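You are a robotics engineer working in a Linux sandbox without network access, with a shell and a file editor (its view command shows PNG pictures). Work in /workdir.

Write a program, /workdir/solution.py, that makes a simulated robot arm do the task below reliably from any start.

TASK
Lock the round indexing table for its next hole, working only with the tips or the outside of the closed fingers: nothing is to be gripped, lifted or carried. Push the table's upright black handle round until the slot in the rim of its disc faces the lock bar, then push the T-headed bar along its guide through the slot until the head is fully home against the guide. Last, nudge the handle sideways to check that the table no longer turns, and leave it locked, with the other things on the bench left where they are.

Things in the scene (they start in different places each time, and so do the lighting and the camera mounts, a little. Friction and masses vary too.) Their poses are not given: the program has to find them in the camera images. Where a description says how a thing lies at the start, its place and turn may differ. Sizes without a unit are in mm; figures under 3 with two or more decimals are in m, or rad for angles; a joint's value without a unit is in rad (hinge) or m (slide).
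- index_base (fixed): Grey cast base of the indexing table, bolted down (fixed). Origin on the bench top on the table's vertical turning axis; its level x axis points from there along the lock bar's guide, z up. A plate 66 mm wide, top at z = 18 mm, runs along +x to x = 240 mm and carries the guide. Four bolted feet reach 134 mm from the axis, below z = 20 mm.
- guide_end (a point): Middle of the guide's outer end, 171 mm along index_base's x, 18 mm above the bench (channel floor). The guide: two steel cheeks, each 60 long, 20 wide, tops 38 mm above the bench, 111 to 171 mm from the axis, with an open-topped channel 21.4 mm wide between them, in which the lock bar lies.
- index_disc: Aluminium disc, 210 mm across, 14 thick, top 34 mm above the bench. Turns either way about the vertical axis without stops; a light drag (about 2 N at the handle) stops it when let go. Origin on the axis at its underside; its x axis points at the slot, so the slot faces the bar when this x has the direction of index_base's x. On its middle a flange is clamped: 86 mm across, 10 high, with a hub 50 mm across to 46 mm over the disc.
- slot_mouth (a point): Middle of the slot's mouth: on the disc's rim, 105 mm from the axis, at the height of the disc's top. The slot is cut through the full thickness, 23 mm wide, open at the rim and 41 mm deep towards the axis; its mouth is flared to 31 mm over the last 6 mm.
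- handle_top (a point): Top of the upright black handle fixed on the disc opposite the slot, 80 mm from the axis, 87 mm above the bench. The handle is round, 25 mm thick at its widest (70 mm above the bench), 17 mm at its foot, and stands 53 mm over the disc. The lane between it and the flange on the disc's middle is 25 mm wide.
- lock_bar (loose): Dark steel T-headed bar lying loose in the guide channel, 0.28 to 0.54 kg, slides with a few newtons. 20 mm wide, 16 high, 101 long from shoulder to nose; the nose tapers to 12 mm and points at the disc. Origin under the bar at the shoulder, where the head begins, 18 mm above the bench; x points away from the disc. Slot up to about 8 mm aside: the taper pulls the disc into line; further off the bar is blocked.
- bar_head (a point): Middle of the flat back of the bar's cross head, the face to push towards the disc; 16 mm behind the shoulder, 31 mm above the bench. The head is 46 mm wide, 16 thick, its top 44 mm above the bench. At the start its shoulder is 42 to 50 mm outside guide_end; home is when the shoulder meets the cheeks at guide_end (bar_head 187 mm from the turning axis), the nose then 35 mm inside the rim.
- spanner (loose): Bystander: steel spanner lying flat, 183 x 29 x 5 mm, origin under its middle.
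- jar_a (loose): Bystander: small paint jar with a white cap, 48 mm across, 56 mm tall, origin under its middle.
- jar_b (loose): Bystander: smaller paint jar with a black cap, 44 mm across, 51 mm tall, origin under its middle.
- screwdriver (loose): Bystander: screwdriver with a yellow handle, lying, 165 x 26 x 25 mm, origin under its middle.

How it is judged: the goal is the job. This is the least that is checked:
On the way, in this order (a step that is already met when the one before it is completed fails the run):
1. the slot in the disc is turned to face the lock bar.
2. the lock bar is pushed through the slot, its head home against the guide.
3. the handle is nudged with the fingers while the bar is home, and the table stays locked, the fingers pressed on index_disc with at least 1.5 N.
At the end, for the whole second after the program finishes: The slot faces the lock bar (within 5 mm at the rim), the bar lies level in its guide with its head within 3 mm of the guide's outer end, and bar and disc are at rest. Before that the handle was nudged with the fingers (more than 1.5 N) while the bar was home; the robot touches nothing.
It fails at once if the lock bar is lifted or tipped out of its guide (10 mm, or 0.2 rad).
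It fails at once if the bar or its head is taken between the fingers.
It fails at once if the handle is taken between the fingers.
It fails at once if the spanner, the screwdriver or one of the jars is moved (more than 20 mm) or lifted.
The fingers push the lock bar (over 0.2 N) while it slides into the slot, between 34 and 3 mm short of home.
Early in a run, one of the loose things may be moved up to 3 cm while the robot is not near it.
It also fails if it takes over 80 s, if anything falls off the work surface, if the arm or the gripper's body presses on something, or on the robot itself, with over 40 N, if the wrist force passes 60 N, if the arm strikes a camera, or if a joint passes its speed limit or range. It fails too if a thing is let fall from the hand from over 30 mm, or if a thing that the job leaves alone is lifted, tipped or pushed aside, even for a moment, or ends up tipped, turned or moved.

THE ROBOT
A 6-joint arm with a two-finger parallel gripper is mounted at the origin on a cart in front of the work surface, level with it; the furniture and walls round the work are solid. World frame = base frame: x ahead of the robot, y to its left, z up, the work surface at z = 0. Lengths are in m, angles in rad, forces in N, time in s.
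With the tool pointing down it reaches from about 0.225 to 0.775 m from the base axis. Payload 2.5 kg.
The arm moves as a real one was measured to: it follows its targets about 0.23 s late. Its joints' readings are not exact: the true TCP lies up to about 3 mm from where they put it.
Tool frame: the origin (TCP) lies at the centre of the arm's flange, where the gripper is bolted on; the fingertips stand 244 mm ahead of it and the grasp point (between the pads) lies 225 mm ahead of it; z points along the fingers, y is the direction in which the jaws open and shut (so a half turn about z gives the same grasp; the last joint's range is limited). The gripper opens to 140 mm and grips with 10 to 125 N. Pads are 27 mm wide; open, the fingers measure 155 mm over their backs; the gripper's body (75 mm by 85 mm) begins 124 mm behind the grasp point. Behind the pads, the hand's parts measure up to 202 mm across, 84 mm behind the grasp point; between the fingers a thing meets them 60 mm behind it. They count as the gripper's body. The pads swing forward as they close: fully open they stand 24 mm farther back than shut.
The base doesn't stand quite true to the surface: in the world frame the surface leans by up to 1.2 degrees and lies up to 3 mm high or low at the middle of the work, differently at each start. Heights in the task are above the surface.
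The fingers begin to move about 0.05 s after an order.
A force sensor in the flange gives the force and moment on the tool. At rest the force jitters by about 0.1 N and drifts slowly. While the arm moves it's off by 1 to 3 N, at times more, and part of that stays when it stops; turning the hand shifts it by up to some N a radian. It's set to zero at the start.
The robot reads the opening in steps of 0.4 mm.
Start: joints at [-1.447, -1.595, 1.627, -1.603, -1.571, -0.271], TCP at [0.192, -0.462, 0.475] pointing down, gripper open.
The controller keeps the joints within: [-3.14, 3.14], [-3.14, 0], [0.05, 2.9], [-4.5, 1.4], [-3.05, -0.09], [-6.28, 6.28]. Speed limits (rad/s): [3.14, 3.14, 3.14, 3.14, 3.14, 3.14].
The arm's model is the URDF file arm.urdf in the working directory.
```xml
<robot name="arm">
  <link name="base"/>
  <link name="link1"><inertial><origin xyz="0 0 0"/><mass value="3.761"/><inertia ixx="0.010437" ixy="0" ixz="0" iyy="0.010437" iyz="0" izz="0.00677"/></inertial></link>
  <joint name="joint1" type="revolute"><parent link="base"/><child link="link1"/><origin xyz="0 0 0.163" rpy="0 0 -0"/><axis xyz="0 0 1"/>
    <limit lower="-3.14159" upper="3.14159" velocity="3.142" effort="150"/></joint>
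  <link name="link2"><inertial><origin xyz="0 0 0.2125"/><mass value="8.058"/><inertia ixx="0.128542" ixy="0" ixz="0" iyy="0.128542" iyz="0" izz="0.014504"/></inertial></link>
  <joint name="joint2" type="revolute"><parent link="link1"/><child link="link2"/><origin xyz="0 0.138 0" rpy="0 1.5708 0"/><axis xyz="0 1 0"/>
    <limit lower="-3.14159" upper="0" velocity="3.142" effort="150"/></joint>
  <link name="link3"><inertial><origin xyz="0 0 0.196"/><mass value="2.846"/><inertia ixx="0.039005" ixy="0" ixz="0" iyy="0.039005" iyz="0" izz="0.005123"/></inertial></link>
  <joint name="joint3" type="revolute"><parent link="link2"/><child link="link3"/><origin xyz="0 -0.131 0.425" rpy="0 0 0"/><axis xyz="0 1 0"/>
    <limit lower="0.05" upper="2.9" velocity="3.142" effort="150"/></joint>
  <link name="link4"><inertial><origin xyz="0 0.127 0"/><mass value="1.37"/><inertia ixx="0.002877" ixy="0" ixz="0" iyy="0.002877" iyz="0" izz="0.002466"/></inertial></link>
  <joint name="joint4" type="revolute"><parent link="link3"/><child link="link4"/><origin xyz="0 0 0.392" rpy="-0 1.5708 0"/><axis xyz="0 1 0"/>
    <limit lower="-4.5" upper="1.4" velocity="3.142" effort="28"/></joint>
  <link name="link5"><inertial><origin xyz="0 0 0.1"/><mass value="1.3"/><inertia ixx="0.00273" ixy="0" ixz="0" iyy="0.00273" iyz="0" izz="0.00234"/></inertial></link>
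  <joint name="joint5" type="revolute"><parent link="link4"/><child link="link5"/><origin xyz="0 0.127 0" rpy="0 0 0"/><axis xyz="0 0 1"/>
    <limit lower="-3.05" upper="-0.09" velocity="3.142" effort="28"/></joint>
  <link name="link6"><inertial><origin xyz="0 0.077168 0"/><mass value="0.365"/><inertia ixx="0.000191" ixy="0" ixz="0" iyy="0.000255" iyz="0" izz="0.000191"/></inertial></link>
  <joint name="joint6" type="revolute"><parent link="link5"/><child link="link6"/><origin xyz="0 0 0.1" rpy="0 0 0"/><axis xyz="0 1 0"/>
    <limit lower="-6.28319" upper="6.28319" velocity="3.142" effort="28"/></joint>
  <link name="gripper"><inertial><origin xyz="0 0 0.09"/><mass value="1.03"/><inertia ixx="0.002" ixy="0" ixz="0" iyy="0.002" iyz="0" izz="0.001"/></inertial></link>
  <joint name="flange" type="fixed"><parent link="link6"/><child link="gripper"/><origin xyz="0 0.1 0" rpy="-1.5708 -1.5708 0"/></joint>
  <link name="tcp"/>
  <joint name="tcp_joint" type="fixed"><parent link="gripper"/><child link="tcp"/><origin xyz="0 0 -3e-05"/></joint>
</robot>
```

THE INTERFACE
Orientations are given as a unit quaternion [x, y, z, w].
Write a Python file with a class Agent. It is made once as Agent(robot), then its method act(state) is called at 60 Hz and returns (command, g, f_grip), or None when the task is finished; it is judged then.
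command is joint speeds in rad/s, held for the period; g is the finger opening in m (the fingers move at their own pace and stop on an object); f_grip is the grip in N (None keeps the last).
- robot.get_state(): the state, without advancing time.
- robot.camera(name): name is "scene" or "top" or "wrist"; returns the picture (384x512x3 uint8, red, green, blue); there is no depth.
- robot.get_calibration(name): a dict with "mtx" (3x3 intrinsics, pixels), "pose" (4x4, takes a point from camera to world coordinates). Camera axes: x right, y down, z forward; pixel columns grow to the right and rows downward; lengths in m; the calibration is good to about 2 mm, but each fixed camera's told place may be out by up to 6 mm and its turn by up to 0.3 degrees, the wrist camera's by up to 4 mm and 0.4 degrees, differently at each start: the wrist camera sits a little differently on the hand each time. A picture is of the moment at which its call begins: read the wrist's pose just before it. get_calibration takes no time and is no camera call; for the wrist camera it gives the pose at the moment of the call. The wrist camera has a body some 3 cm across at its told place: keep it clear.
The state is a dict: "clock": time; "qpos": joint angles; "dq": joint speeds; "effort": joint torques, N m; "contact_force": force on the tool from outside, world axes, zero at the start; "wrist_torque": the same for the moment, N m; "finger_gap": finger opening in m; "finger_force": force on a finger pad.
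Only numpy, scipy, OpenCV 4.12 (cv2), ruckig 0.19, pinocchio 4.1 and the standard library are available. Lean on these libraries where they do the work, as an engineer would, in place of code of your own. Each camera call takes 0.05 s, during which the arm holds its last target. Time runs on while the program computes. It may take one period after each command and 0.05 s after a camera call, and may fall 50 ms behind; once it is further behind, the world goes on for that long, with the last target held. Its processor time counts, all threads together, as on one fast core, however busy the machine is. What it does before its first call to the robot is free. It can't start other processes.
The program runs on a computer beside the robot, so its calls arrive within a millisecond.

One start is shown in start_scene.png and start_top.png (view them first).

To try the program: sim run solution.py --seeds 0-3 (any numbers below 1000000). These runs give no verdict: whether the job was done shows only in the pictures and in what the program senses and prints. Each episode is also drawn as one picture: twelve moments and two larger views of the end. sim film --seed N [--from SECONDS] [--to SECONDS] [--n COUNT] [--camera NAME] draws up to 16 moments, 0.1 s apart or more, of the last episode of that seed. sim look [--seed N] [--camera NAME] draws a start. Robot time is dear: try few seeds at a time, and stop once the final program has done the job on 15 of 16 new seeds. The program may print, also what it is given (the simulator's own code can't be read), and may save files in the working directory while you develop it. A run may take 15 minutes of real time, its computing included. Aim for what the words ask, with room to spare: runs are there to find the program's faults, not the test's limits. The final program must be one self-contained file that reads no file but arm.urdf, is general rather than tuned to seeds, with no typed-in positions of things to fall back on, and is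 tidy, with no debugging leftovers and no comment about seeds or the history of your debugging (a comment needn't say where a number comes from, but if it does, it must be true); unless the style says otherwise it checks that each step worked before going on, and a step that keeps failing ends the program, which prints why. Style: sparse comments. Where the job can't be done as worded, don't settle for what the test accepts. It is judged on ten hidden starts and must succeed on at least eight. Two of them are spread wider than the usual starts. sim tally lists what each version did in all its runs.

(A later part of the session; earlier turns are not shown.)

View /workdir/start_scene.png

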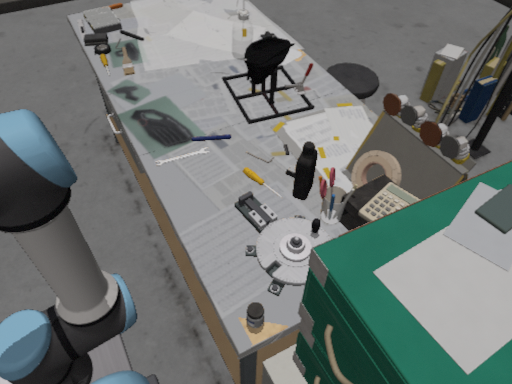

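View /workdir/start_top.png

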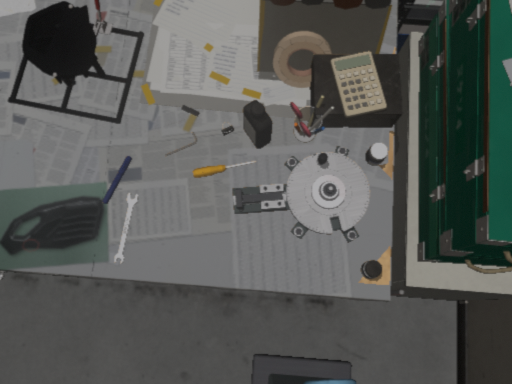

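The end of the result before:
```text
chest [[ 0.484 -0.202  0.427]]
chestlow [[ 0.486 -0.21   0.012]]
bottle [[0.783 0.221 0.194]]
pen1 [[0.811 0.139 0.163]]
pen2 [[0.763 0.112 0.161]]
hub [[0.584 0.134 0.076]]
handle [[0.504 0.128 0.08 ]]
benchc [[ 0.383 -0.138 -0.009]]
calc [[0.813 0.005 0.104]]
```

```bash
cd /workdir; cat > probe1.py <<'E'
import numpy as np, pickle, time, pinocchio as pin
from ruckig import Ruckig, InputParameter, Trajectory
DT=1/60
class Agent:
    def __init__(s,r):
        s.r=r; s.m=pin.buildModelFromUrdf('arm.urdf'); s.d=s.m.createData(); s.f=s.m.getFrameId('tcp')
        s.g=0.14; s.gen=None; s.log=[]; s.pics=[]
    def fk(s,q):
        pin.framesForwardKinematics(s.m,s.d,q); return s.d.oMf[s.f].copy()
    def ik(s,p,psi,q):
        c,n=np.cos(psi),np.sin(psi); R=np.array([[c,n,0],[n,-c,0],[0,0,-1.]]); q=q.copy(); q[5]=q[0]-psi
        for _ in range(50):
            T=s.fk(q); e=np.r_[p-T.translation,pin.log3(R@T.rotation.T)]
            if np.abs(e).max()<1e-7: break
            J=pin.computeFrameJacobian(s.m,s.d,q,s.f,pin.LOCAL_WORLD_ALIGNED); dq=np.linalg.solve(J,e); q+=dq*min(1,.3/np.abs(dq).max())
        return q
    def go(s,q):
        i=InputParameter(6); i.current_position=list(s.q); i.target_position=list(q); i.max_velocity=[1.2]*5+[2.]; i.max_acceleration=[2.]*5+[4.]; i.max_jerk=[10.]*5+[20.]
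        t=Trajectory(6); Ruckig(6).calculate(i,t)
        for k in range(1,int(t.duration/DT)+2): yield np.array(t.at_time(min(k*DT,t.duration))[0])
    def wait(s,t):
        for _ in range(int(t/DT)): yield s.q
    def snap(s):
        o={'st':s.r.get_state()}
        for n in ('wrist','top','scene'): o[n]=(s.r.get_calibration(n),s.r.camera(n))
        s.pics.append(o)
    def run(s):
        s.snap()
        q=s.ik(np.array([.14,-.3,.48]),-1.176,s.q); yield from s.go(q)
        q=q.copy(); q[0]+=1.4; q[5]=q[0]; yield from s.go(q)
        for p,psi,g in [((.54,.19,.44),0,.14),((.62,.19,.46),np.pi,.14),((.52,.19,.44),0,0),((.52,.17,.37),0,0),((.5,.2,.44),1.2,0)]:
            s.g=g
            yield from s.go(s.ik(np.array(p),psi,s.q)); yield from s.wait(.9); s.snap()
        pickle.dump((s.pics,s.log),open('d/p1.pk','wb'))
    def act(s,st):
        if s.gen is None: s.q=st['qpos'].copy(); s.gen=s.run()
        s.log.append((st,s.q.copy()))
        q=next(s.gen,None)
        if q is None: return None
        v=(q-s.q)/DT; s.q=q
        return v,s.g,60
E
sim run probe1.py --seeds 2; python3 -c "
import pickle,cv2,numpy as np
p,l=pickle.load(open('d/p1.pk','rb'))
ims=[o['wrist'][1] for o in p[1:5]]
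cv2.imwrite('m.png',cv2.resize(np.vstack([np.hstack(ims[:2]),np.hstack(ims[2:])])[...,::-1],None,fx=1.8,fy=1.8,interpolation=cv2.INTER_CUBIC))
cv2.imwrite('scene.png',cv2.resize(np.hstack([o['scene'][1][60:300,120:340] for o in p[4:6]])[...,::-1],None,fx=4,fy=4,interpolation=cv2.INTER_CUBIC))
"
```

View /workdir/m.png

View /workdir/scene.png

```text
seed 2: ran (17.88 s)
  peaks (forces smoothed over 0.04 s; joint_speed as a share of its limit): {'wrist_N': 1.09, 'joint_speed': 0.63}
seed 2 drawn, picture: /workdir/pics/film_3_2.png
1 run
```

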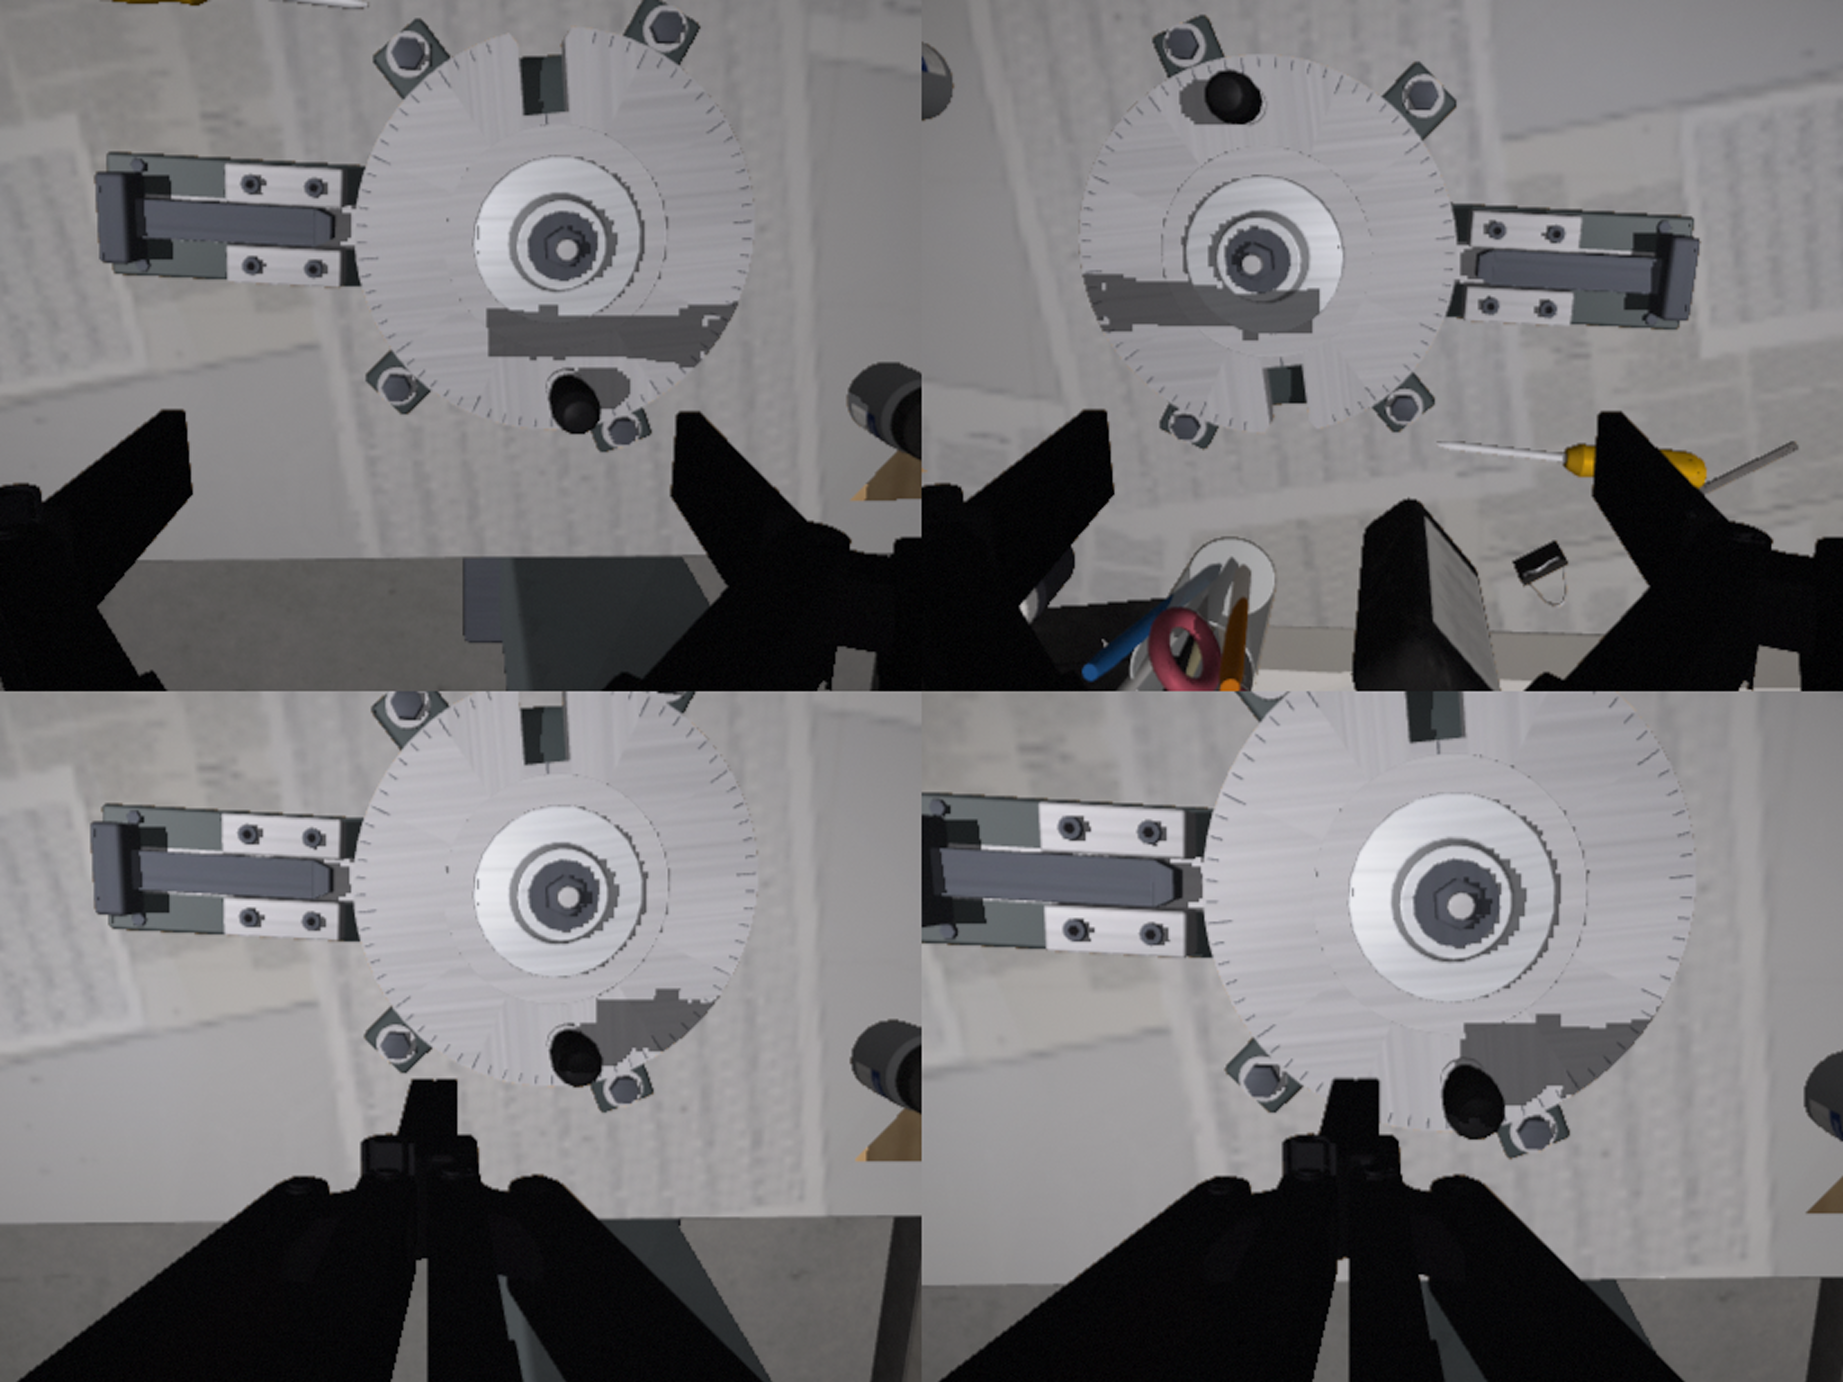

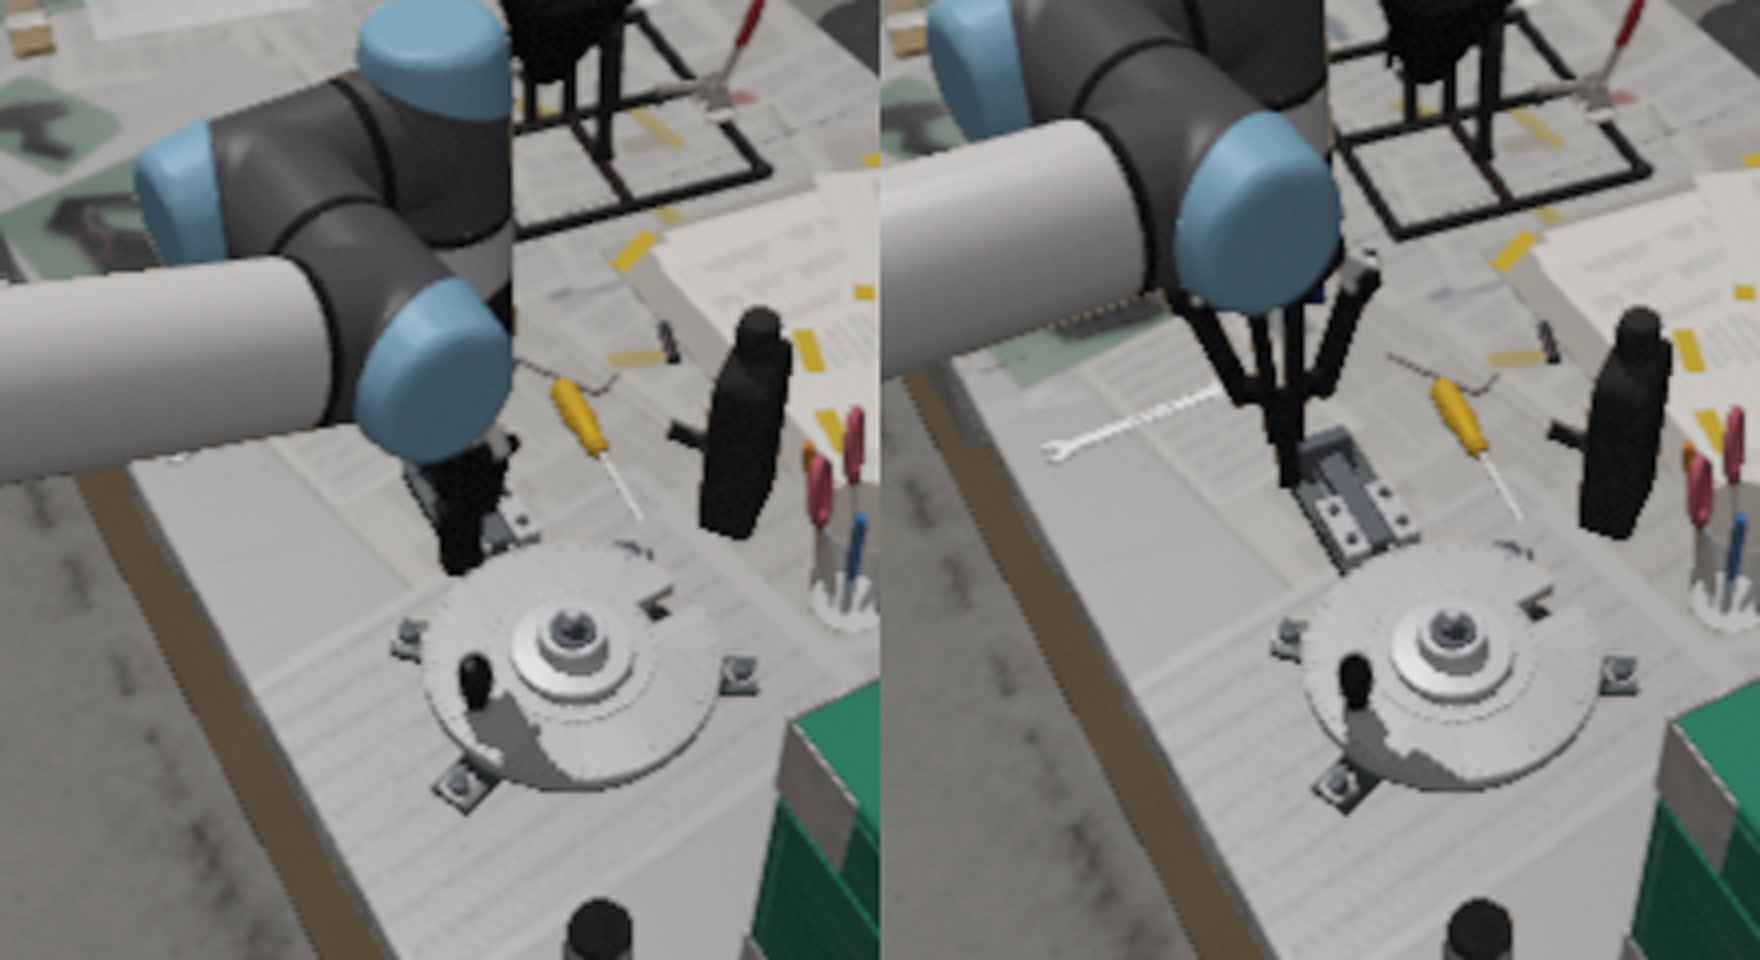

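```bash
cd /workdir; cat > v1.py <<'E'
import pickle,cv2,numpy as np
np.set_printoptions(precision=4,suppress=True,linewidth=150)
p,l=pickle.load(open('d/p1.pk','rb'))
a=p[1]['wrist'][1][0:260,40:430];b=p[2]['wrist'][1][0:260,70:460]
cv2.imwrite('m.png',cv2.resize(np.vstack([a,b])[...,::-1],None,fx=4,fy=4,interpolation=cv2.INTER_CUBIC))
t=np.array([s['clock'] for s,q in l]);Q=np.array([s['qpos'] for s,q in l]);C=np.array([q for s,q in l]);F=np.array([s['contact_force'] for s,q in l])
for k in range(0,len(t),12): print(f'{t[k]:.2f}',C[k,[0,2,5]],(Q-C)[k],F[k].round(1),round(l[k][0]['finger_gap'],4),round(l[k][0]['finger_force'],1))
E
python3 v1.py
```

View /workdir/m.png

```text
0.00 [-1.4472  1.6272 -0.2713] [0. 0. 0. 0. 0. 0.] [0. 0. 0.] 0.14 0.0
0.35 [-1.4577  1.6406 -0.2844] [ 0.0098  0.0127 -0.0128 -0.0107  0.0001  0.012 ] [ 0.2 -0.5 -0.1] 0.14 0.0
0.55 [-1.4797  1.7088 -0.305 ] [ 0.0212  0.074  -0.0625 -0.0257  0.      0.0207] [ 0.5 -0.8  0.3] 0.14 0.0
0.75 [-1.5017  1.792  -0.3255] [ 0.024   0.1407 -0.087  -0.0294 -0.      0.0226] [ 0.7 -1.6 -1. ] 0.14 0.0
0.95 [-1.5237  1.875  -0.346 ] [ 0.0246  0.1463 -0.0924 -0.0302  0.      0.023 ] [-0.1 -0.1  0.8] 0.14 0.0
1.15 [-1.5453  1.9311 -0.3666] [ 0.0245  0.0852 -0.0687 -0.0295  0.0001  0.0231] [-0.3 -0.4  1.7] 0.14 0.0
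1.35 [-1.5508  1.9371 -0.3748] [ 0.0102  0.0241 -0.021  -0.0115 -0.      0.0116] [-0.7  0.  -0.9] 0.14 0.0
1.55 [-1.5298  1.9371 -0.3557] [-0.0174  0.0048 -0.0043 -0.0025 -0.     -0.0141] [ 0.1 -0.4 -0.1] 0.14 0.0
1.75 [-1.4364  1.9371 -0.331 ] [-0.0867  0.001  -0.0008 -0.0006 -0.     -0.0251] [-0.9 -1.6 -0.6] 0.14 0.0
1.95 [-1.2632  1.9371 -0.3062] [-0.1726  0.0003 -0.0002 -0.0001 -0.0001 -0.0274] [-2.3 -0.6 -0.3] 0.14 0.0
2.15 [-1.0309  1.9371 -0.2815] [-0.2423  0.0002 -0.0001 -0.0001 -0.0001 -0.0278] [-0.7 -1.2 -0.5] 0.14 0.0
2.35 [-0.7909  1.9371 -0.2567] [-0.265   0.0001 -0.0001 -0.0002 -0.     -0.028 ] [0.7 0.8 0.2] 0.14 0.0
2.55 [-0.5514  1.9371 -0.2319] [-0.2692  0.0001  0.     -0.0001  0.     -0.028 ] [-0.7 -0.1  1. ] 0.14 0.0
2.75 [-0.342   1.9371 -0.2072] [-0.2422 -0.     -0.0001 -0.0001  0.0001 -0.028 ] [ 0.5  2.7 -1.6] 0.14 0.0
2.95 [-0.2087  1.9371 -0.1824] [-0.17   -0.0001  0.     -0.      0.0001 -0.028 ] [0.1 1.5 0.3] 0.14 0.0
3.15 [-0.1548  1.9371 -0.1577] [-0.0838 -0.0001 -0.      0.0001  0.0001 -0.0279] [0.7 1.8 0.9] 0.14 0.0
3.35 [-0.1507  1.9368 -0.1505] [-0.0222 -0.0003  0.0002  0.0003  0.0001 -0.0124] [0.6 1.4 0.4] 0.14 0.0
3.55 [-0.1274  1.9112 -0.1183] [-0.0258 -0.0238  0.0238  0.0193  0.     -0.0313] [-0.3  1.4 -0.1] 0.14 0.0
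3.75 [-0.0779  1.8285 -0.0729] [-0.0486 -0.0939  0.0774  0.0375 -0.0001 -0.0468] [-2.   1.8  0.6] 0.14 0.0
3.95 [-0.0278  1.7358 -0.0275] [-0.0549 -0.17    0.0986  0.0419 -0.     -0.0504] [-0.5  1.9  1.3] 0.14 0.0
4.15 [0.0222 1.6431 0.0179] [-0.0562 -0.1907  0.1033  0.0426  0.     -0.0511] [-2.   1.7  0.7] 0.14 0.0
4.35 [0.0722 1.5566 0.0633] [-0.0564 -0.1388  0.0983  0.0429 -0.     -0.0512] [-0.6  1.7 -1.2] 0.14 0.0
4.55 [0.1013 1.5228 0.1005] [-0.0372 -0.0596  0.0509  0.0312  0.     -0.0432] [ 0.5  2.4 -0.8] 0.14 0.0
4.75 [0.102  1.522  0.1021] [-0.0093 -0.0136  0.0122  0.0082  0.0001 -0.0121] [ 0.2  2.2 -0.2] 0.14 0.0
4.95 [0.102  1.522  0.1021] [-0.0019 -0.0026  0.0024  0.0016  0.     -0.0025] [-0.5  1.7 -0.2] 0.14 0.0
5.15 [0.102  1.522  0.1021] [-0.0004 -0.0005  0.0004  0.0003  0.0001 -0.0005] [-0.5  1.4 -0.1] 0.14 0.0
5.35 [0.102  1.522  0.1021] [-0.0001 -0.0001  0.0001  0.0001  0.     -0.0001] [-0.5  1.7  0.2] 0.14 0.0
5.70 [0.102 1.522 0.102] [-0. -0.  0. -0.  0.  0.] [-0.5  1.5  0.3] 0.14 0.0
5.90 [0.1009 1.5082 0.0682] [ 0.0008 -0.0099  0.0128 -0.006   0.0001  0.0318] [-0.9  1.8  0.3] 0.14 0.0
6.10 [ 0.0998  1.4804 -0.1052] [ 0.0012 -0.0177  0.0271 -0.0096  0.      0.16  ] [-0.9  2.  -0.5] 0.14 0.0
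6.30 [ 0.0986  1.4525 -0.4332] [ 0.0012 -0.0194  0.0306 -0.0104 -0.      0.324 ] [ 0.2  1.5 -0.4] 0.14 0.0
6.50 [ 0.0975  1.4247 -0.8313] [ 0.0012 -0.0198  0.0312 -0.0105  0.      0.4207] [-1.3  1.7  0.2] 0.14 0.0
6.70 [ 0.0963  1.3968 -1.2313] [ 0.0012 -0.0198  0.0314 -0.0107  0.      0.4452] [-1.1  3.2 -1.3] 0.14 0.0
6.90 [ 0.0952  1.369  -1.6313] [ 0.0012 -0.0199  0.0314 -0.0106  0.      0.45  ] [-3.2  2.   0.3] 0.14 0.0
7.10 [ 0.094   1.3411 -2.0313] [ 0.0012 -0.0199  0.0314 -0.0106 -0.      0.4509] [-3.1  2.3  0.5] 0.14 0.0
7.30 [ 0.0929  1.3133 -2.4311] [ 0.0013 -0.0199  0.0313 -0.0106  0.      0.4508] [-2.9  1.1  0.8] 0.14 0.0
7.50 [ 0.0917  1.2854 -2.7857] [ 0.0013 -0.0199  0.0314 -0.0106  0.      0.4089] [-3.   0.5 -0.5] 0.14 0.0
7.70 [ 0.0906  1.2575 -2.9942] [ 0.0013 -0.0198  0.0314 -0.0106  0.0001  0.2728] [-3.3  0.4 -0.6] 0.14 0.0
7.90 [ 0.0894  1.2381 -3.0516] [ 0.0012 -0.0166  0.0233 -0.0099  0.      0.1105] [-4.7 -1.4 -0.1] 0.14 0.0
8.10 [ 0.0892  1.2377 -3.0524] [ 0.0004 -0.0044  0.0059 -0.0029 -0.      0.0252] [-2.8 -0.8  1. ] 0.14 0.0
8.30 [ 0.0892  1.2377 -3.0524] [ 0.     -0.0009  0.0012 -0.0007  0.      0.0048] [-3.5 -0.2 -0. ] 0.14 0.0
8.50 [ 0.0892  1.2377 -3.0524] [-0.0001 -0.0002  0.0002 -0.0001  0.      0.0009] [-2.9 -0.7 -0.3] 0.14 0.0
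8.70 [ 0.0892  1.2377 -3.0524] [-0.0001 -0.      0.     -0.      0.      0.0001] [-3.1 -0.9 -0.1] 0.14 0.0
9.05 [ 0.0893  1.2378 -3.0522] [-0.0001  0.     -0.0001  0.0001 -0.     -0.0001] [-2.9 -1.  -0.3] 0.14 0.0
9.25 [ 0.0908  1.2551 -3.0101] [-0.0013  0.0129 -0.016   0.007   0.     -0.0393] [-2.5 -0.7 -0.8] 0.097 0.0
9.45 [ 0.0923  1.2883 -2.8235] [-0.0017  0.0224 -0.0326  0.0104  0.     -0.1734] [-2.5 -0.6  0.2] 0.0467 0.0
9.65 [ 0.0938  1.3216 -2.4847] [-0.0017  0.0245 -0.0366  0.0111  0.0001 -0.3363] [-1.8 -1.4  0.5] 0.0004 0.0
9.85 [ 0.0952  1.3549 -2.0857] [-0.0017  0.0249 -0.0373  0.0113  0.0001 -0.4246] [-2.8  0.3 -0.4] 0.0 0.0
10.05 [ 0.0967  1.3882 -1.6857] [-0.0018  0.025  -0.0375  0.0113  0.     -0.446 ] [-2.7  1.1  1.3] 0.0 0.0
10.25 [ 0.0982  1.4215 -1.2857] [-0.0017  0.025  -0.0375  0.0113  0.     -0.4502] [-2.8  0.1  0.4] 0.0 0.0
10.45 [ 0.0997  1.4547 -0.8857] [-0.0017  0.025  -0.0376  0.0113 -0.     -0.4509] [-2.7  2.3  0. ] 0.0 0.0
10.65 [ 0.1012  1.488  -0.4862] [-0.0017  0.025  -0.0375  0.0112  0.     -0.4505] [-0.5  3.  -0.8] 0.0 0.0
10.85 [ 0.1027  1.5213 -0.1399] [-0.0017  0.025  -0.0376  0.0113  0.     -0.4015] [-1.3  1.8  0.4] 0.0 0.0
11.05 [0.1042 1.5546 0.0567] [-0.0017  0.025  -0.0375  0.0113  0.     -0.2608] [-0.3  3.1  1.4] 0.0 0.0
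11.25 [0.1057 1.5739 0.1055] [-0.0017  0.0184 -0.0244  0.0099  0.     -0.1005] [-1.   1.9 -0.2] 0.0 0.0
11.45 [0.1058 1.574  0.1058] [-0.0005  0.0045 -0.006   0.0027  0.0001 -0.0225] [-0.3  1.6  0.1] 0.0 0.0
11.65 [0.1058 1.574  0.1058] [-0.0001  0.0009 -0.0012  0.0005 -0.     -0.0044] [-0.   1.6 -0.1] 0.0 0.0
11.85 [0.1058 1.574  0.1058] [-0.0001  0.0001 -0.0002  0.0001  0.     -0.0008] [0.6 1.7 0.3] 0.0 0.0
12.05 [0.1058 1.574  0.1058] [-0.0001 -0.     -0.0001  0.      0.0001 -0.0002] [0.6 1.5 0.3] 0.0 0.0
12.40 [0.1056 1.5742 0.1054] [ 0.0002 -0.0003 -0.0002  0.0001  0.      0.0003] [0.6 1.5 0.2] 0.0 0.0
12.60 [0.0962 1.5993 0.0957] [ 0.0081 -0.0041 -0.0233  0.0236 -0.      0.0082] [-0.4  1.4  0. ] 0.0 0.0
12.80 [0.0854 1.667  0.0855] [ 0.0114 -0.0054 -0.0641  0.0736 -0.      0.0108] [-0.   2.4  0.9] 0.0 0.0
13.00 [0.0745 1.7258 0.0753] [ 0.0121 -0.0056 -0.0652  0.0729  0.0001  0.0113] [-0.2  1.4 -0.2] 0.0 0.0
13.20 [0.0685 1.736  0.0685] [ 0.0075 -0.0039 -0.0238  0.026   0.      0.008 ] [-0.2  1.6 -0.8] 0.0 0.0
13.40 [0.0685 1.736  0.0685] [ 0.0016 -0.0008 -0.0051  0.0055  0.      0.0019] [-0.2  1.3  0.2] 0.0 0.0
13.60 [0.0685 1.736  0.0685] [ 0.0002 -0.0001 -0.001   0.001  -0.0001  0.0003] [-0.5  1.7  0.2] 0.0 0.0
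13.80 [0.0685 1.736  0.0685] [ 0.     -0.0001 -0.0002  0.0002  0.      0.0001] [ 0.   1.9 -0.1] 0.0 0.0
14.00 [0.0685 1.736  0.0685] [-0.0001  0.     -0.      0.      0.     -0.0001] [ 0.2  1.8 -0.2] 0.0 0.0
14.35 [0.0709 1.7334 0.0632] [-0.0024  0.0022  0.0026 -0.0027  0.      0.0052] [ 0.1  1.9 -0.1] 0.0 0.0
14.55 [ 0.0815  1.7122 -0.032 ] [-0.0096  0.0087  0.0187 -0.0258 -0.      0.0868] [-0.8  1.9 -0.9] 0.0 0.0
14.75 [ 0.0921  1.6894 -0.284 ] [-0.0115  0.0104  0.0243 -0.0361 -0.      0.2412] [0.1 1.8 0.3] 0.0 0.0
14.95 [ 0.1027  1.6667 -0.6304] [-0.012   0.0107  0.0253 -0.0383  0.0001  0.3564] [-1.9  1.2  0. ] 0.0 0.0
15.15 [ 0.1133  1.644  -0.9192] [-0.012   0.0106  0.0256 -0.0388  0.      0.331 ] [-1.1  2.9  0.1] 0.0 0.0
15.35 [ 0.1239  1.6215 -1.0548] [-0.012   0.0107  0.0255 -0.0375  0.      0.1918] [-2.2  2.7  0.5] 0.0 0.0
15.55 [ 0.129   1.6142 -1.071 ] [-0.0068  0.0062  0.0116 -0.0154  0.      0.0576] [-2.2  2.6  0.4] 0.0 0.0
15.75 [ 0.129   1.6142 -1.071 ] [-0.0015  0.0013  0.0025 -0.0034  0.0001  0.0119] [-2.7  2.6 -0.1] 0.0 0.0
15.95 [ 0.129   1.6142 -1.071 ] [-0.0003  0.0002  0.0005 -0.0006  0.      0.0023] [-2.1  2.5 -0. ] 0.0 0.0
16.15 [ 0.129   1.6142 -1.071 ] [-0.0002  0.      0.0001 -0.0001  0.      0.0004] [-2.3  2.4  0.1] 0.0 0.0
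16.35 [ 0.129   1.6142 -1.071 ] [-0.0001  0.     -0.     -0.      0.      0.    ] [-1.9  2.5  0.2] 0.0 0.0
```

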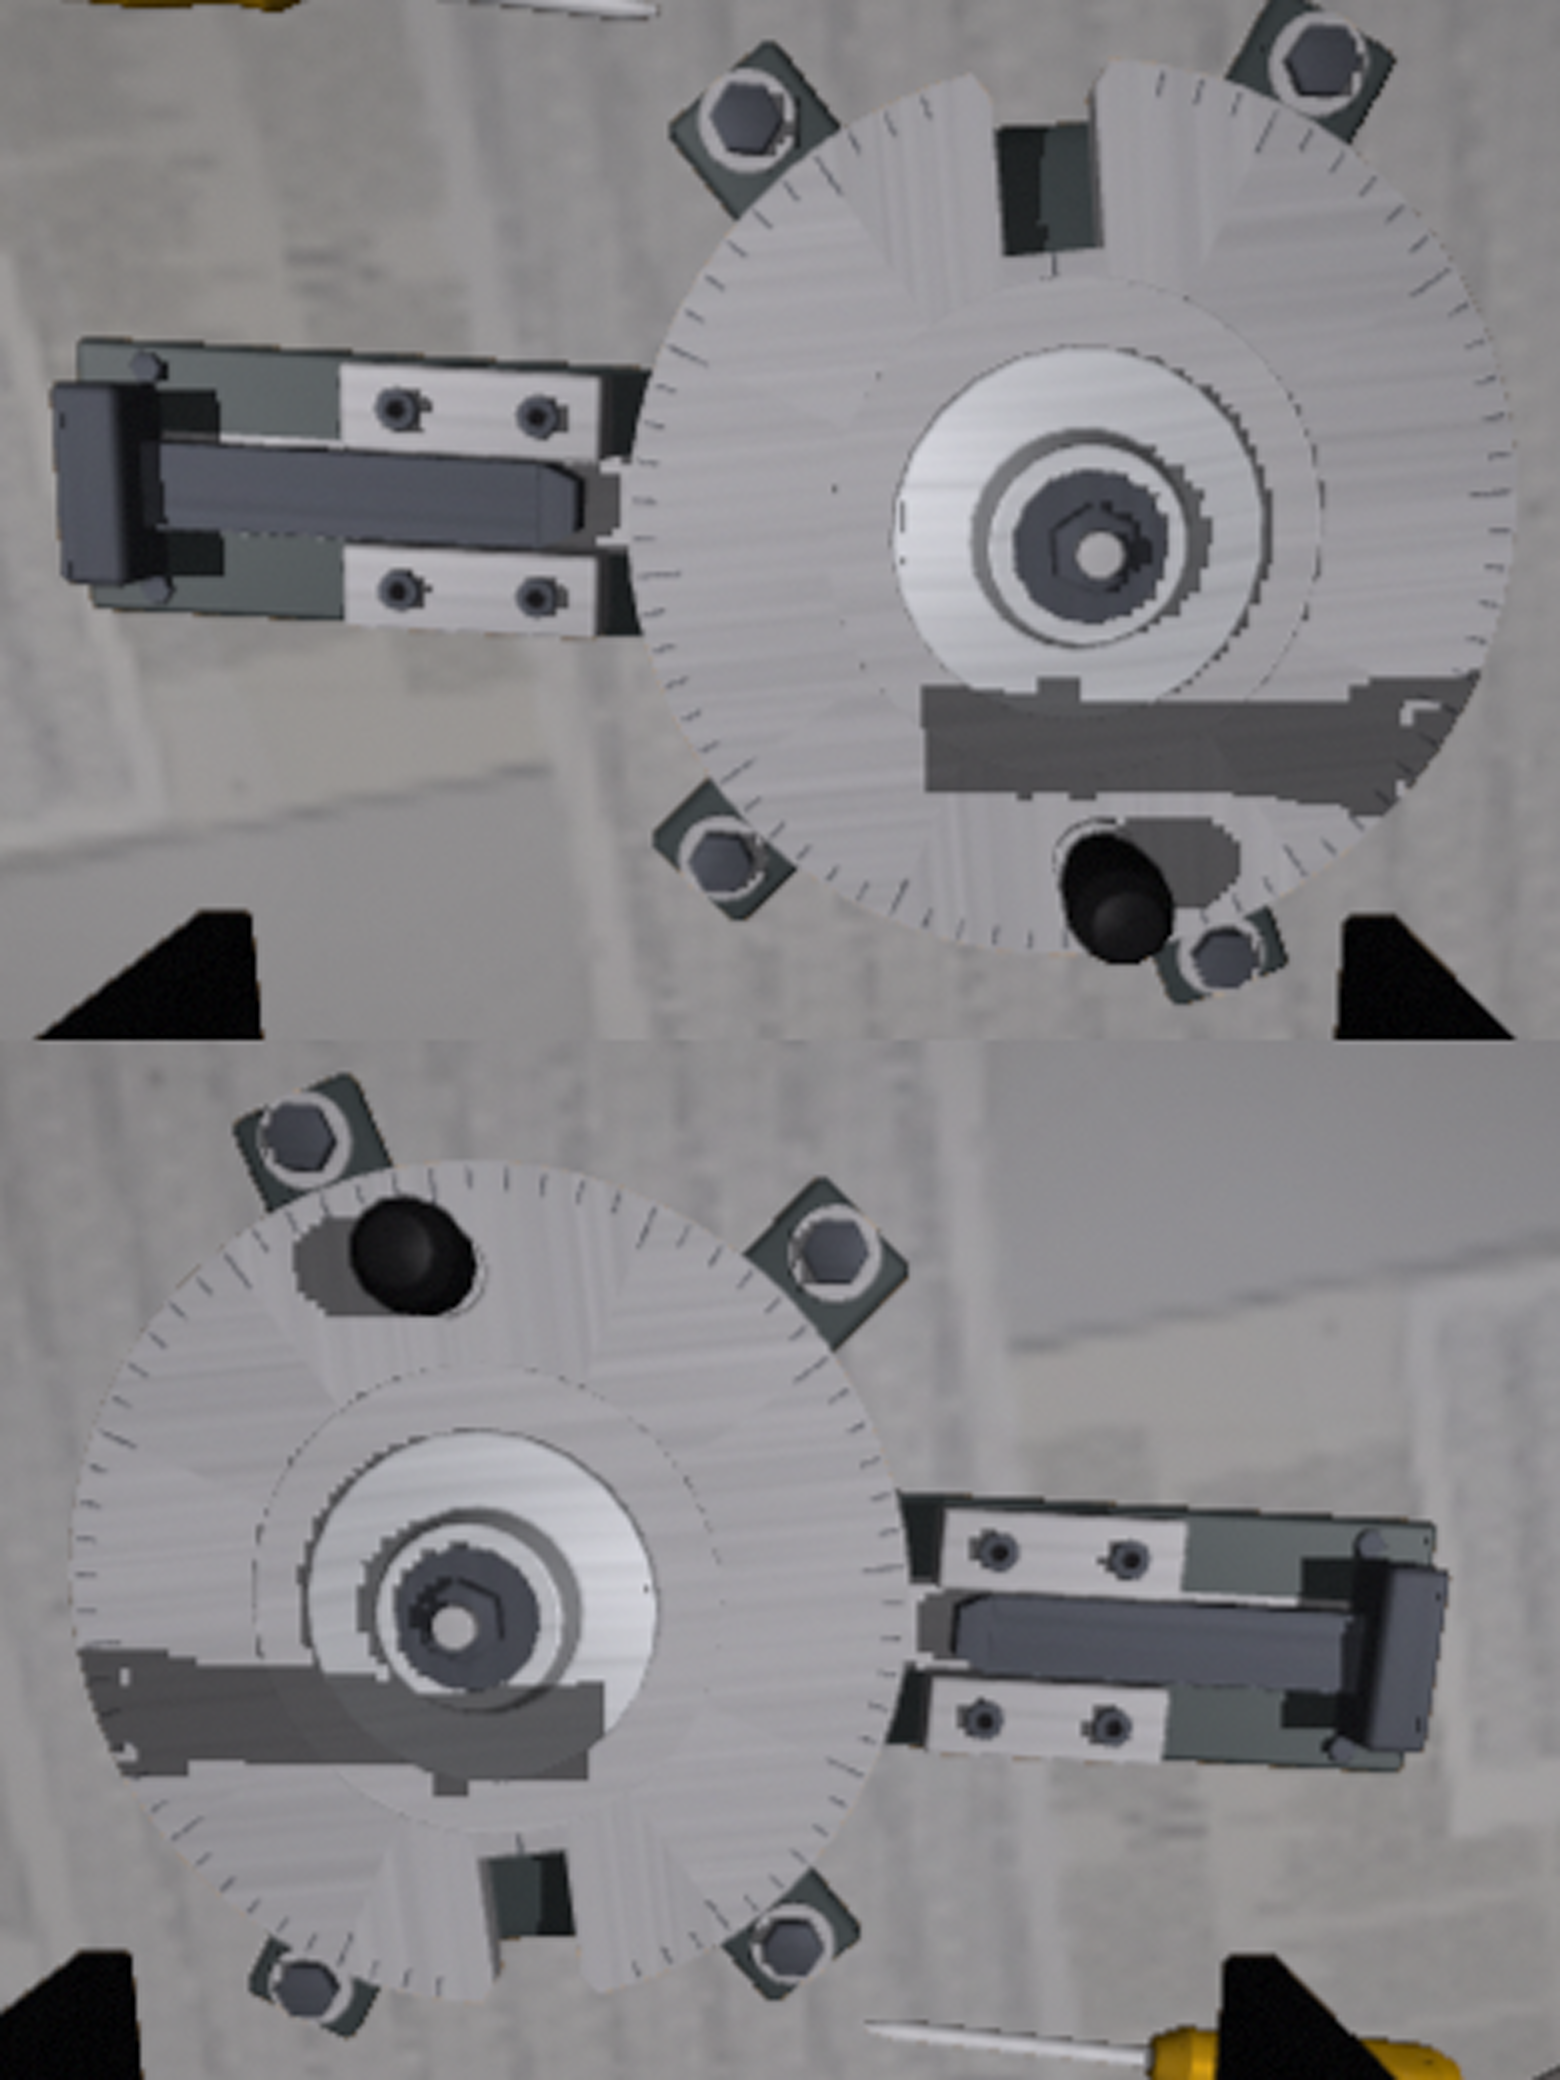

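```bash
cd /workdir; cat > v2.py <<'E'
import pickle,cv2,numpy as np
from scipy.optimize import least_squares
from scipy.spatial.transform import Rotation as Ro
np.set_printoptions(precision=1,suppress=True,linewidth=150)
p,l=pickle.load(open('d/p1.pk','rb'))
def px(v,u): 
    u=(np.array(u,float)+.5)/4-.5
    return u+([40,0] if v==1 else [70,-260])
def back(v,x,u,z):
    c=p[v]['wrist'][0];R=Ro.from_euler('zyx',x[3:]).as_matrix()
    d=R.T@c['pose'][:3,:3]@np.linalg.solve(c['mtx'],np.r_[px(v,u),1]);o=R.T@(c['pose'][:3,3]-x[:3])*1000
    return (o+d*(z-o[2])/d[2])[:2]
D={1:dict(k=[((340,366),(171,-30.7)),((601,377),(111,-30.7)),((345,619),(171,30.7)),((597,635),(111,30.7))],rim=[(1516,490),(650,372),(643,635),(838,126),(738,217),(1228,78),(1350,143),(708,779),(796,870),(1272,908),(1481,675)],
 feet=[(668,128),(771,39),(1396,60),(652,838),(741,921),(1178,1005),(1288,963)],bolt=[(747,118),(1322,62),(721,861),(1225,957)],cb=[(397,409),(538,416),(398,590),(537,597)],w=[(1013,545),(1169,545),(1091,468),(1091,623)],pl=[(78,339),(95,605)],sl=[(996,129),(1090,122),(1003,256),(1103,247)]),
 2:dict(k=[((1187,1523),(171,30.7)),((945,1509),(111,30.7)),((1165,1761),(171,-30.7)),((926,1748),(111,-30.7))],rim=[(70,1580),(897,1494),(887,1743),(745,1253),(834,1350),(392,1167),(273,1210),(813,1868),(724,1945),(377,1990),(79,1650)],
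 feet=[(821,1177),(909,1270),(352,1072),(233,1125),(861,1932),(775,2001),(353,2037),(249,1984)],bolt=[(834,1251),(301,1138),(793,1948),(307,1989)],cb=[(997,1552),(1129,1560),(983,1721),(1111,1728)],w=[(393,1618),(540,1618),(466,1546),(466,1691)],pl=[(1436,1522),(1402,1771)],sl=[(490,1858),(566,1850)])}
for v,d in D.items():
    r=least_squares(lambda x:np.r_[np.ravel([back(v,x,u,38)-t for u,t in d['k']]),[np.hypot(*back(v,x,u,34))-105 for u in d['rim']],x[4:]*50],[.584,.134,0,1.54,0,0]);x=r.x
    print(x[:3]*1000,np.degrees(x[3:]),r.fun)
    for n,zs in [('feet',(6,10,14)),('bolt',(18,)),('cb',(40,)),('w',(82,)),('pl',(0,18)),('sl',(18,34))]:
        for z in zs:
            b=np.array([back(v,x,u,z) for u in d[n]]);print(n,z,b.tolist().__class__(map(tuple,b.round(1).tolist())),np.hypot(*b.T),np.degrees(np.arctan2(b[:,1],b[:,0])))
E
python3 v2.py; for s in $(seq 10 33); do sim look --seed $s --camera top >/dev/null; done; ls pics | wc -l;  python3 -c "
import cv2,numpy as np,glob
f=sorted(glob.glob('pics/look_*'),key=lambda s:int(s[10:-4]))[8:]
print(f[0],len(f))
im=[cv2.imread(i)[60:300,160:440] for i in f]
cv2.imwrite('m.png',np.vstack([np.hstack(im[k:k+6]) for k in range(0,24,6)]))"
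```

View /workdir/m.png

```text
[581.8 130.5  -0.8] [86.9  0.4 -1. ] [-0.1  1.5 -0.3  0.7 -0.2 -1.3 -0.4 -0.9 -0.8 -0.  -0.4  0.7  0.   0.5  0.6  0.5  0.7  1.  -0.4  0.3 -0.9]
feet 6 [(101.3, -89.2), (77.3, -110.4), (-71.0, -113.2), (100.9, 88.1), (76.5, 109.8), (-42.2, 126.5), (-70.4, 112.8)] [135.  134.8 133.6 134.  133.8 133.3 132.9] [ -41.4  -55.  -122.1   41.1   55.1  108.5  122. ]
feet 10 [(100.7, -88.7), (76.9, -109.6), (-69.9, -112.4), (100.4, 87.0), (76.2, 108.4), (-41.4, 125.0), (-69.3, 111.4)] [134.2 133.9 132.4 132.8 132.5 131.6 131.2] [ -41.4  -54.9 -121.9   40.9   54.9  108.3  121.9]
feet 14 [(100.1, -88.1), (76.6, -108.9), (-68.8, -111.6), (99.8, 85.9), (75.8, 107.1), (-40.6, 123.5), (-68.2, 110.1)] [133.4 133.1 131.1 131.7 131.2 130.  129.5] [ -41.3  -54.9 -121.7   40.7   54.7  108.2  121.8]
bolt 18 [(81.1, -90.7), (-50.9, -109.5), (81.2, 89.8), (-50.7, 108.0)] [121.7 120.8 121.1 119.3] [ -48.2 -114.9   47.9  115.1]
cb 40 [(157.2, -20.3), (124.7, -20.5), (157.5, 21.5), (124.6, 21.3)] [158.5 126.4 158.9 126.4] [-7.4 -9.3  7.8  9.7]
w 82 [(16.6, -0.7), (-15.6, -2.5), (1.8, -17.2), (-0.8, 14.6)] [16.6 15.8 17.3 14.6] [  -2.3 -171.   -83.9   93.3]
pl 0 [(250.1, -32.3), (249.3, 35.2)] [252.1 251.8] [-7.4  8. ]
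pl 18 [(241.2, -32.2), (240.5, 32.4)] [243.3 242.6] [-7.6  7.7]
sl 18 [(23.0, -91.2), (1.3, -93.9), (19.4, -63.0), (-4.1, -66.3)] [94.1 93.9 65.9 66.4] [-75.8 -89.2 -72.9 -93.5]
sl 34 [(23.7, -88.8), (2.9, -91.3), (20.2, -61.7), (-2.3, -64.9)] [91.9 91.4 64.9 64.9] [-75.  -88.2 -71.9 -92. ]
[588.6 136.9  -1.7] [87.1 -0.4 -0.4] [-0.6 -1.1 -0.2 -0.7  0.3  0.7 -0.4  1.1 -0.4 -0.5  0.2  0.5  0.1  0.5  0.7  0.3  0.4  1.  -0.7 -0.3 -0.4]
feet 6 [(77.2, 109.5), (101.0, 88.3), (-40.7, 128.1), (-70.5, 114.3), (100.2, -88.5), (77.3, -110.0), (-41.5, -126.4), (-70.6, -112.0)] [134.  134.2 134.5 134.2 133.7 134.4 133.1 132.4] [  54.8   41.2  107.6  121.7  -41.5  -54.9 -108.2 -122.2]
feet 10 [(77.1, 109.0), (100.7, 87.9), (-39.8, 127.4), (-69.3, 113.6), (99.9, -87.3), (77.1, -108.6), (-40.6, -124.8), (-69.4, -110.6)] [133.5 133.7 133.5 133.1 132.7 133.2 131.3 130.5] [  54.7   41.1  107.4  121.4  -41.2  -54.6 -108.  -122.1]
feet 14 [(76.9, 108.4), (100.3, 87.5), (-38.9, 126.6), (-68.1, 113.0), (99.5, -86.1), (77.0, -107.2), (-39.7, -123.3), (-68.2, -109.1)] [132.9 133.1 132.5 131.9 131.6 131.9 129.5 128.7] [  54.6   41.1  107.1  121.1  -40.9  -54.3 -107.8 -122. ]
bolt 18 [(81.0, 90.7), (-50.4, 110.2), (80.9, -90.3), (-51.2, -108.4)] [121.6 121.2 121.2 119.9] [  48.2  114.6  -48.1 -115.3]
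cb 40 [(124.1, 20.3), (156.6, 20.0), (124.1, -21.6), (156.3, -21.8)] [125.7 157.9 125.9 157.9] [ 9.3  7.3 -9.9 -8. ]
w 82 [(-14.7, 1.9), (17.7, 3.5), (1.2, 18.4), (1.6, -13.6)] [14.8 18.  18.5 13.7] [172.6  11.2  86.3 -83.4]
pl 0 [(247.6, 31.7), (248.0, -36.6)] [249.7 250.6] [ 7.3 -8.4]
pl 18 [(240.0, 32.3), (240.3, -33.3)] [242.2 242.6] [ 7.7 -7.9]
sl 18 [(-1.8, -68.9), (18.5, -65.7)] [69.  68.3] [-91.5 -74.3]
sl 34 [(0.5, -64.7), (20.0, -61.6)] [64.7 64.8] [-89.6 -72. ]
33
pics/look_9.png 24
```

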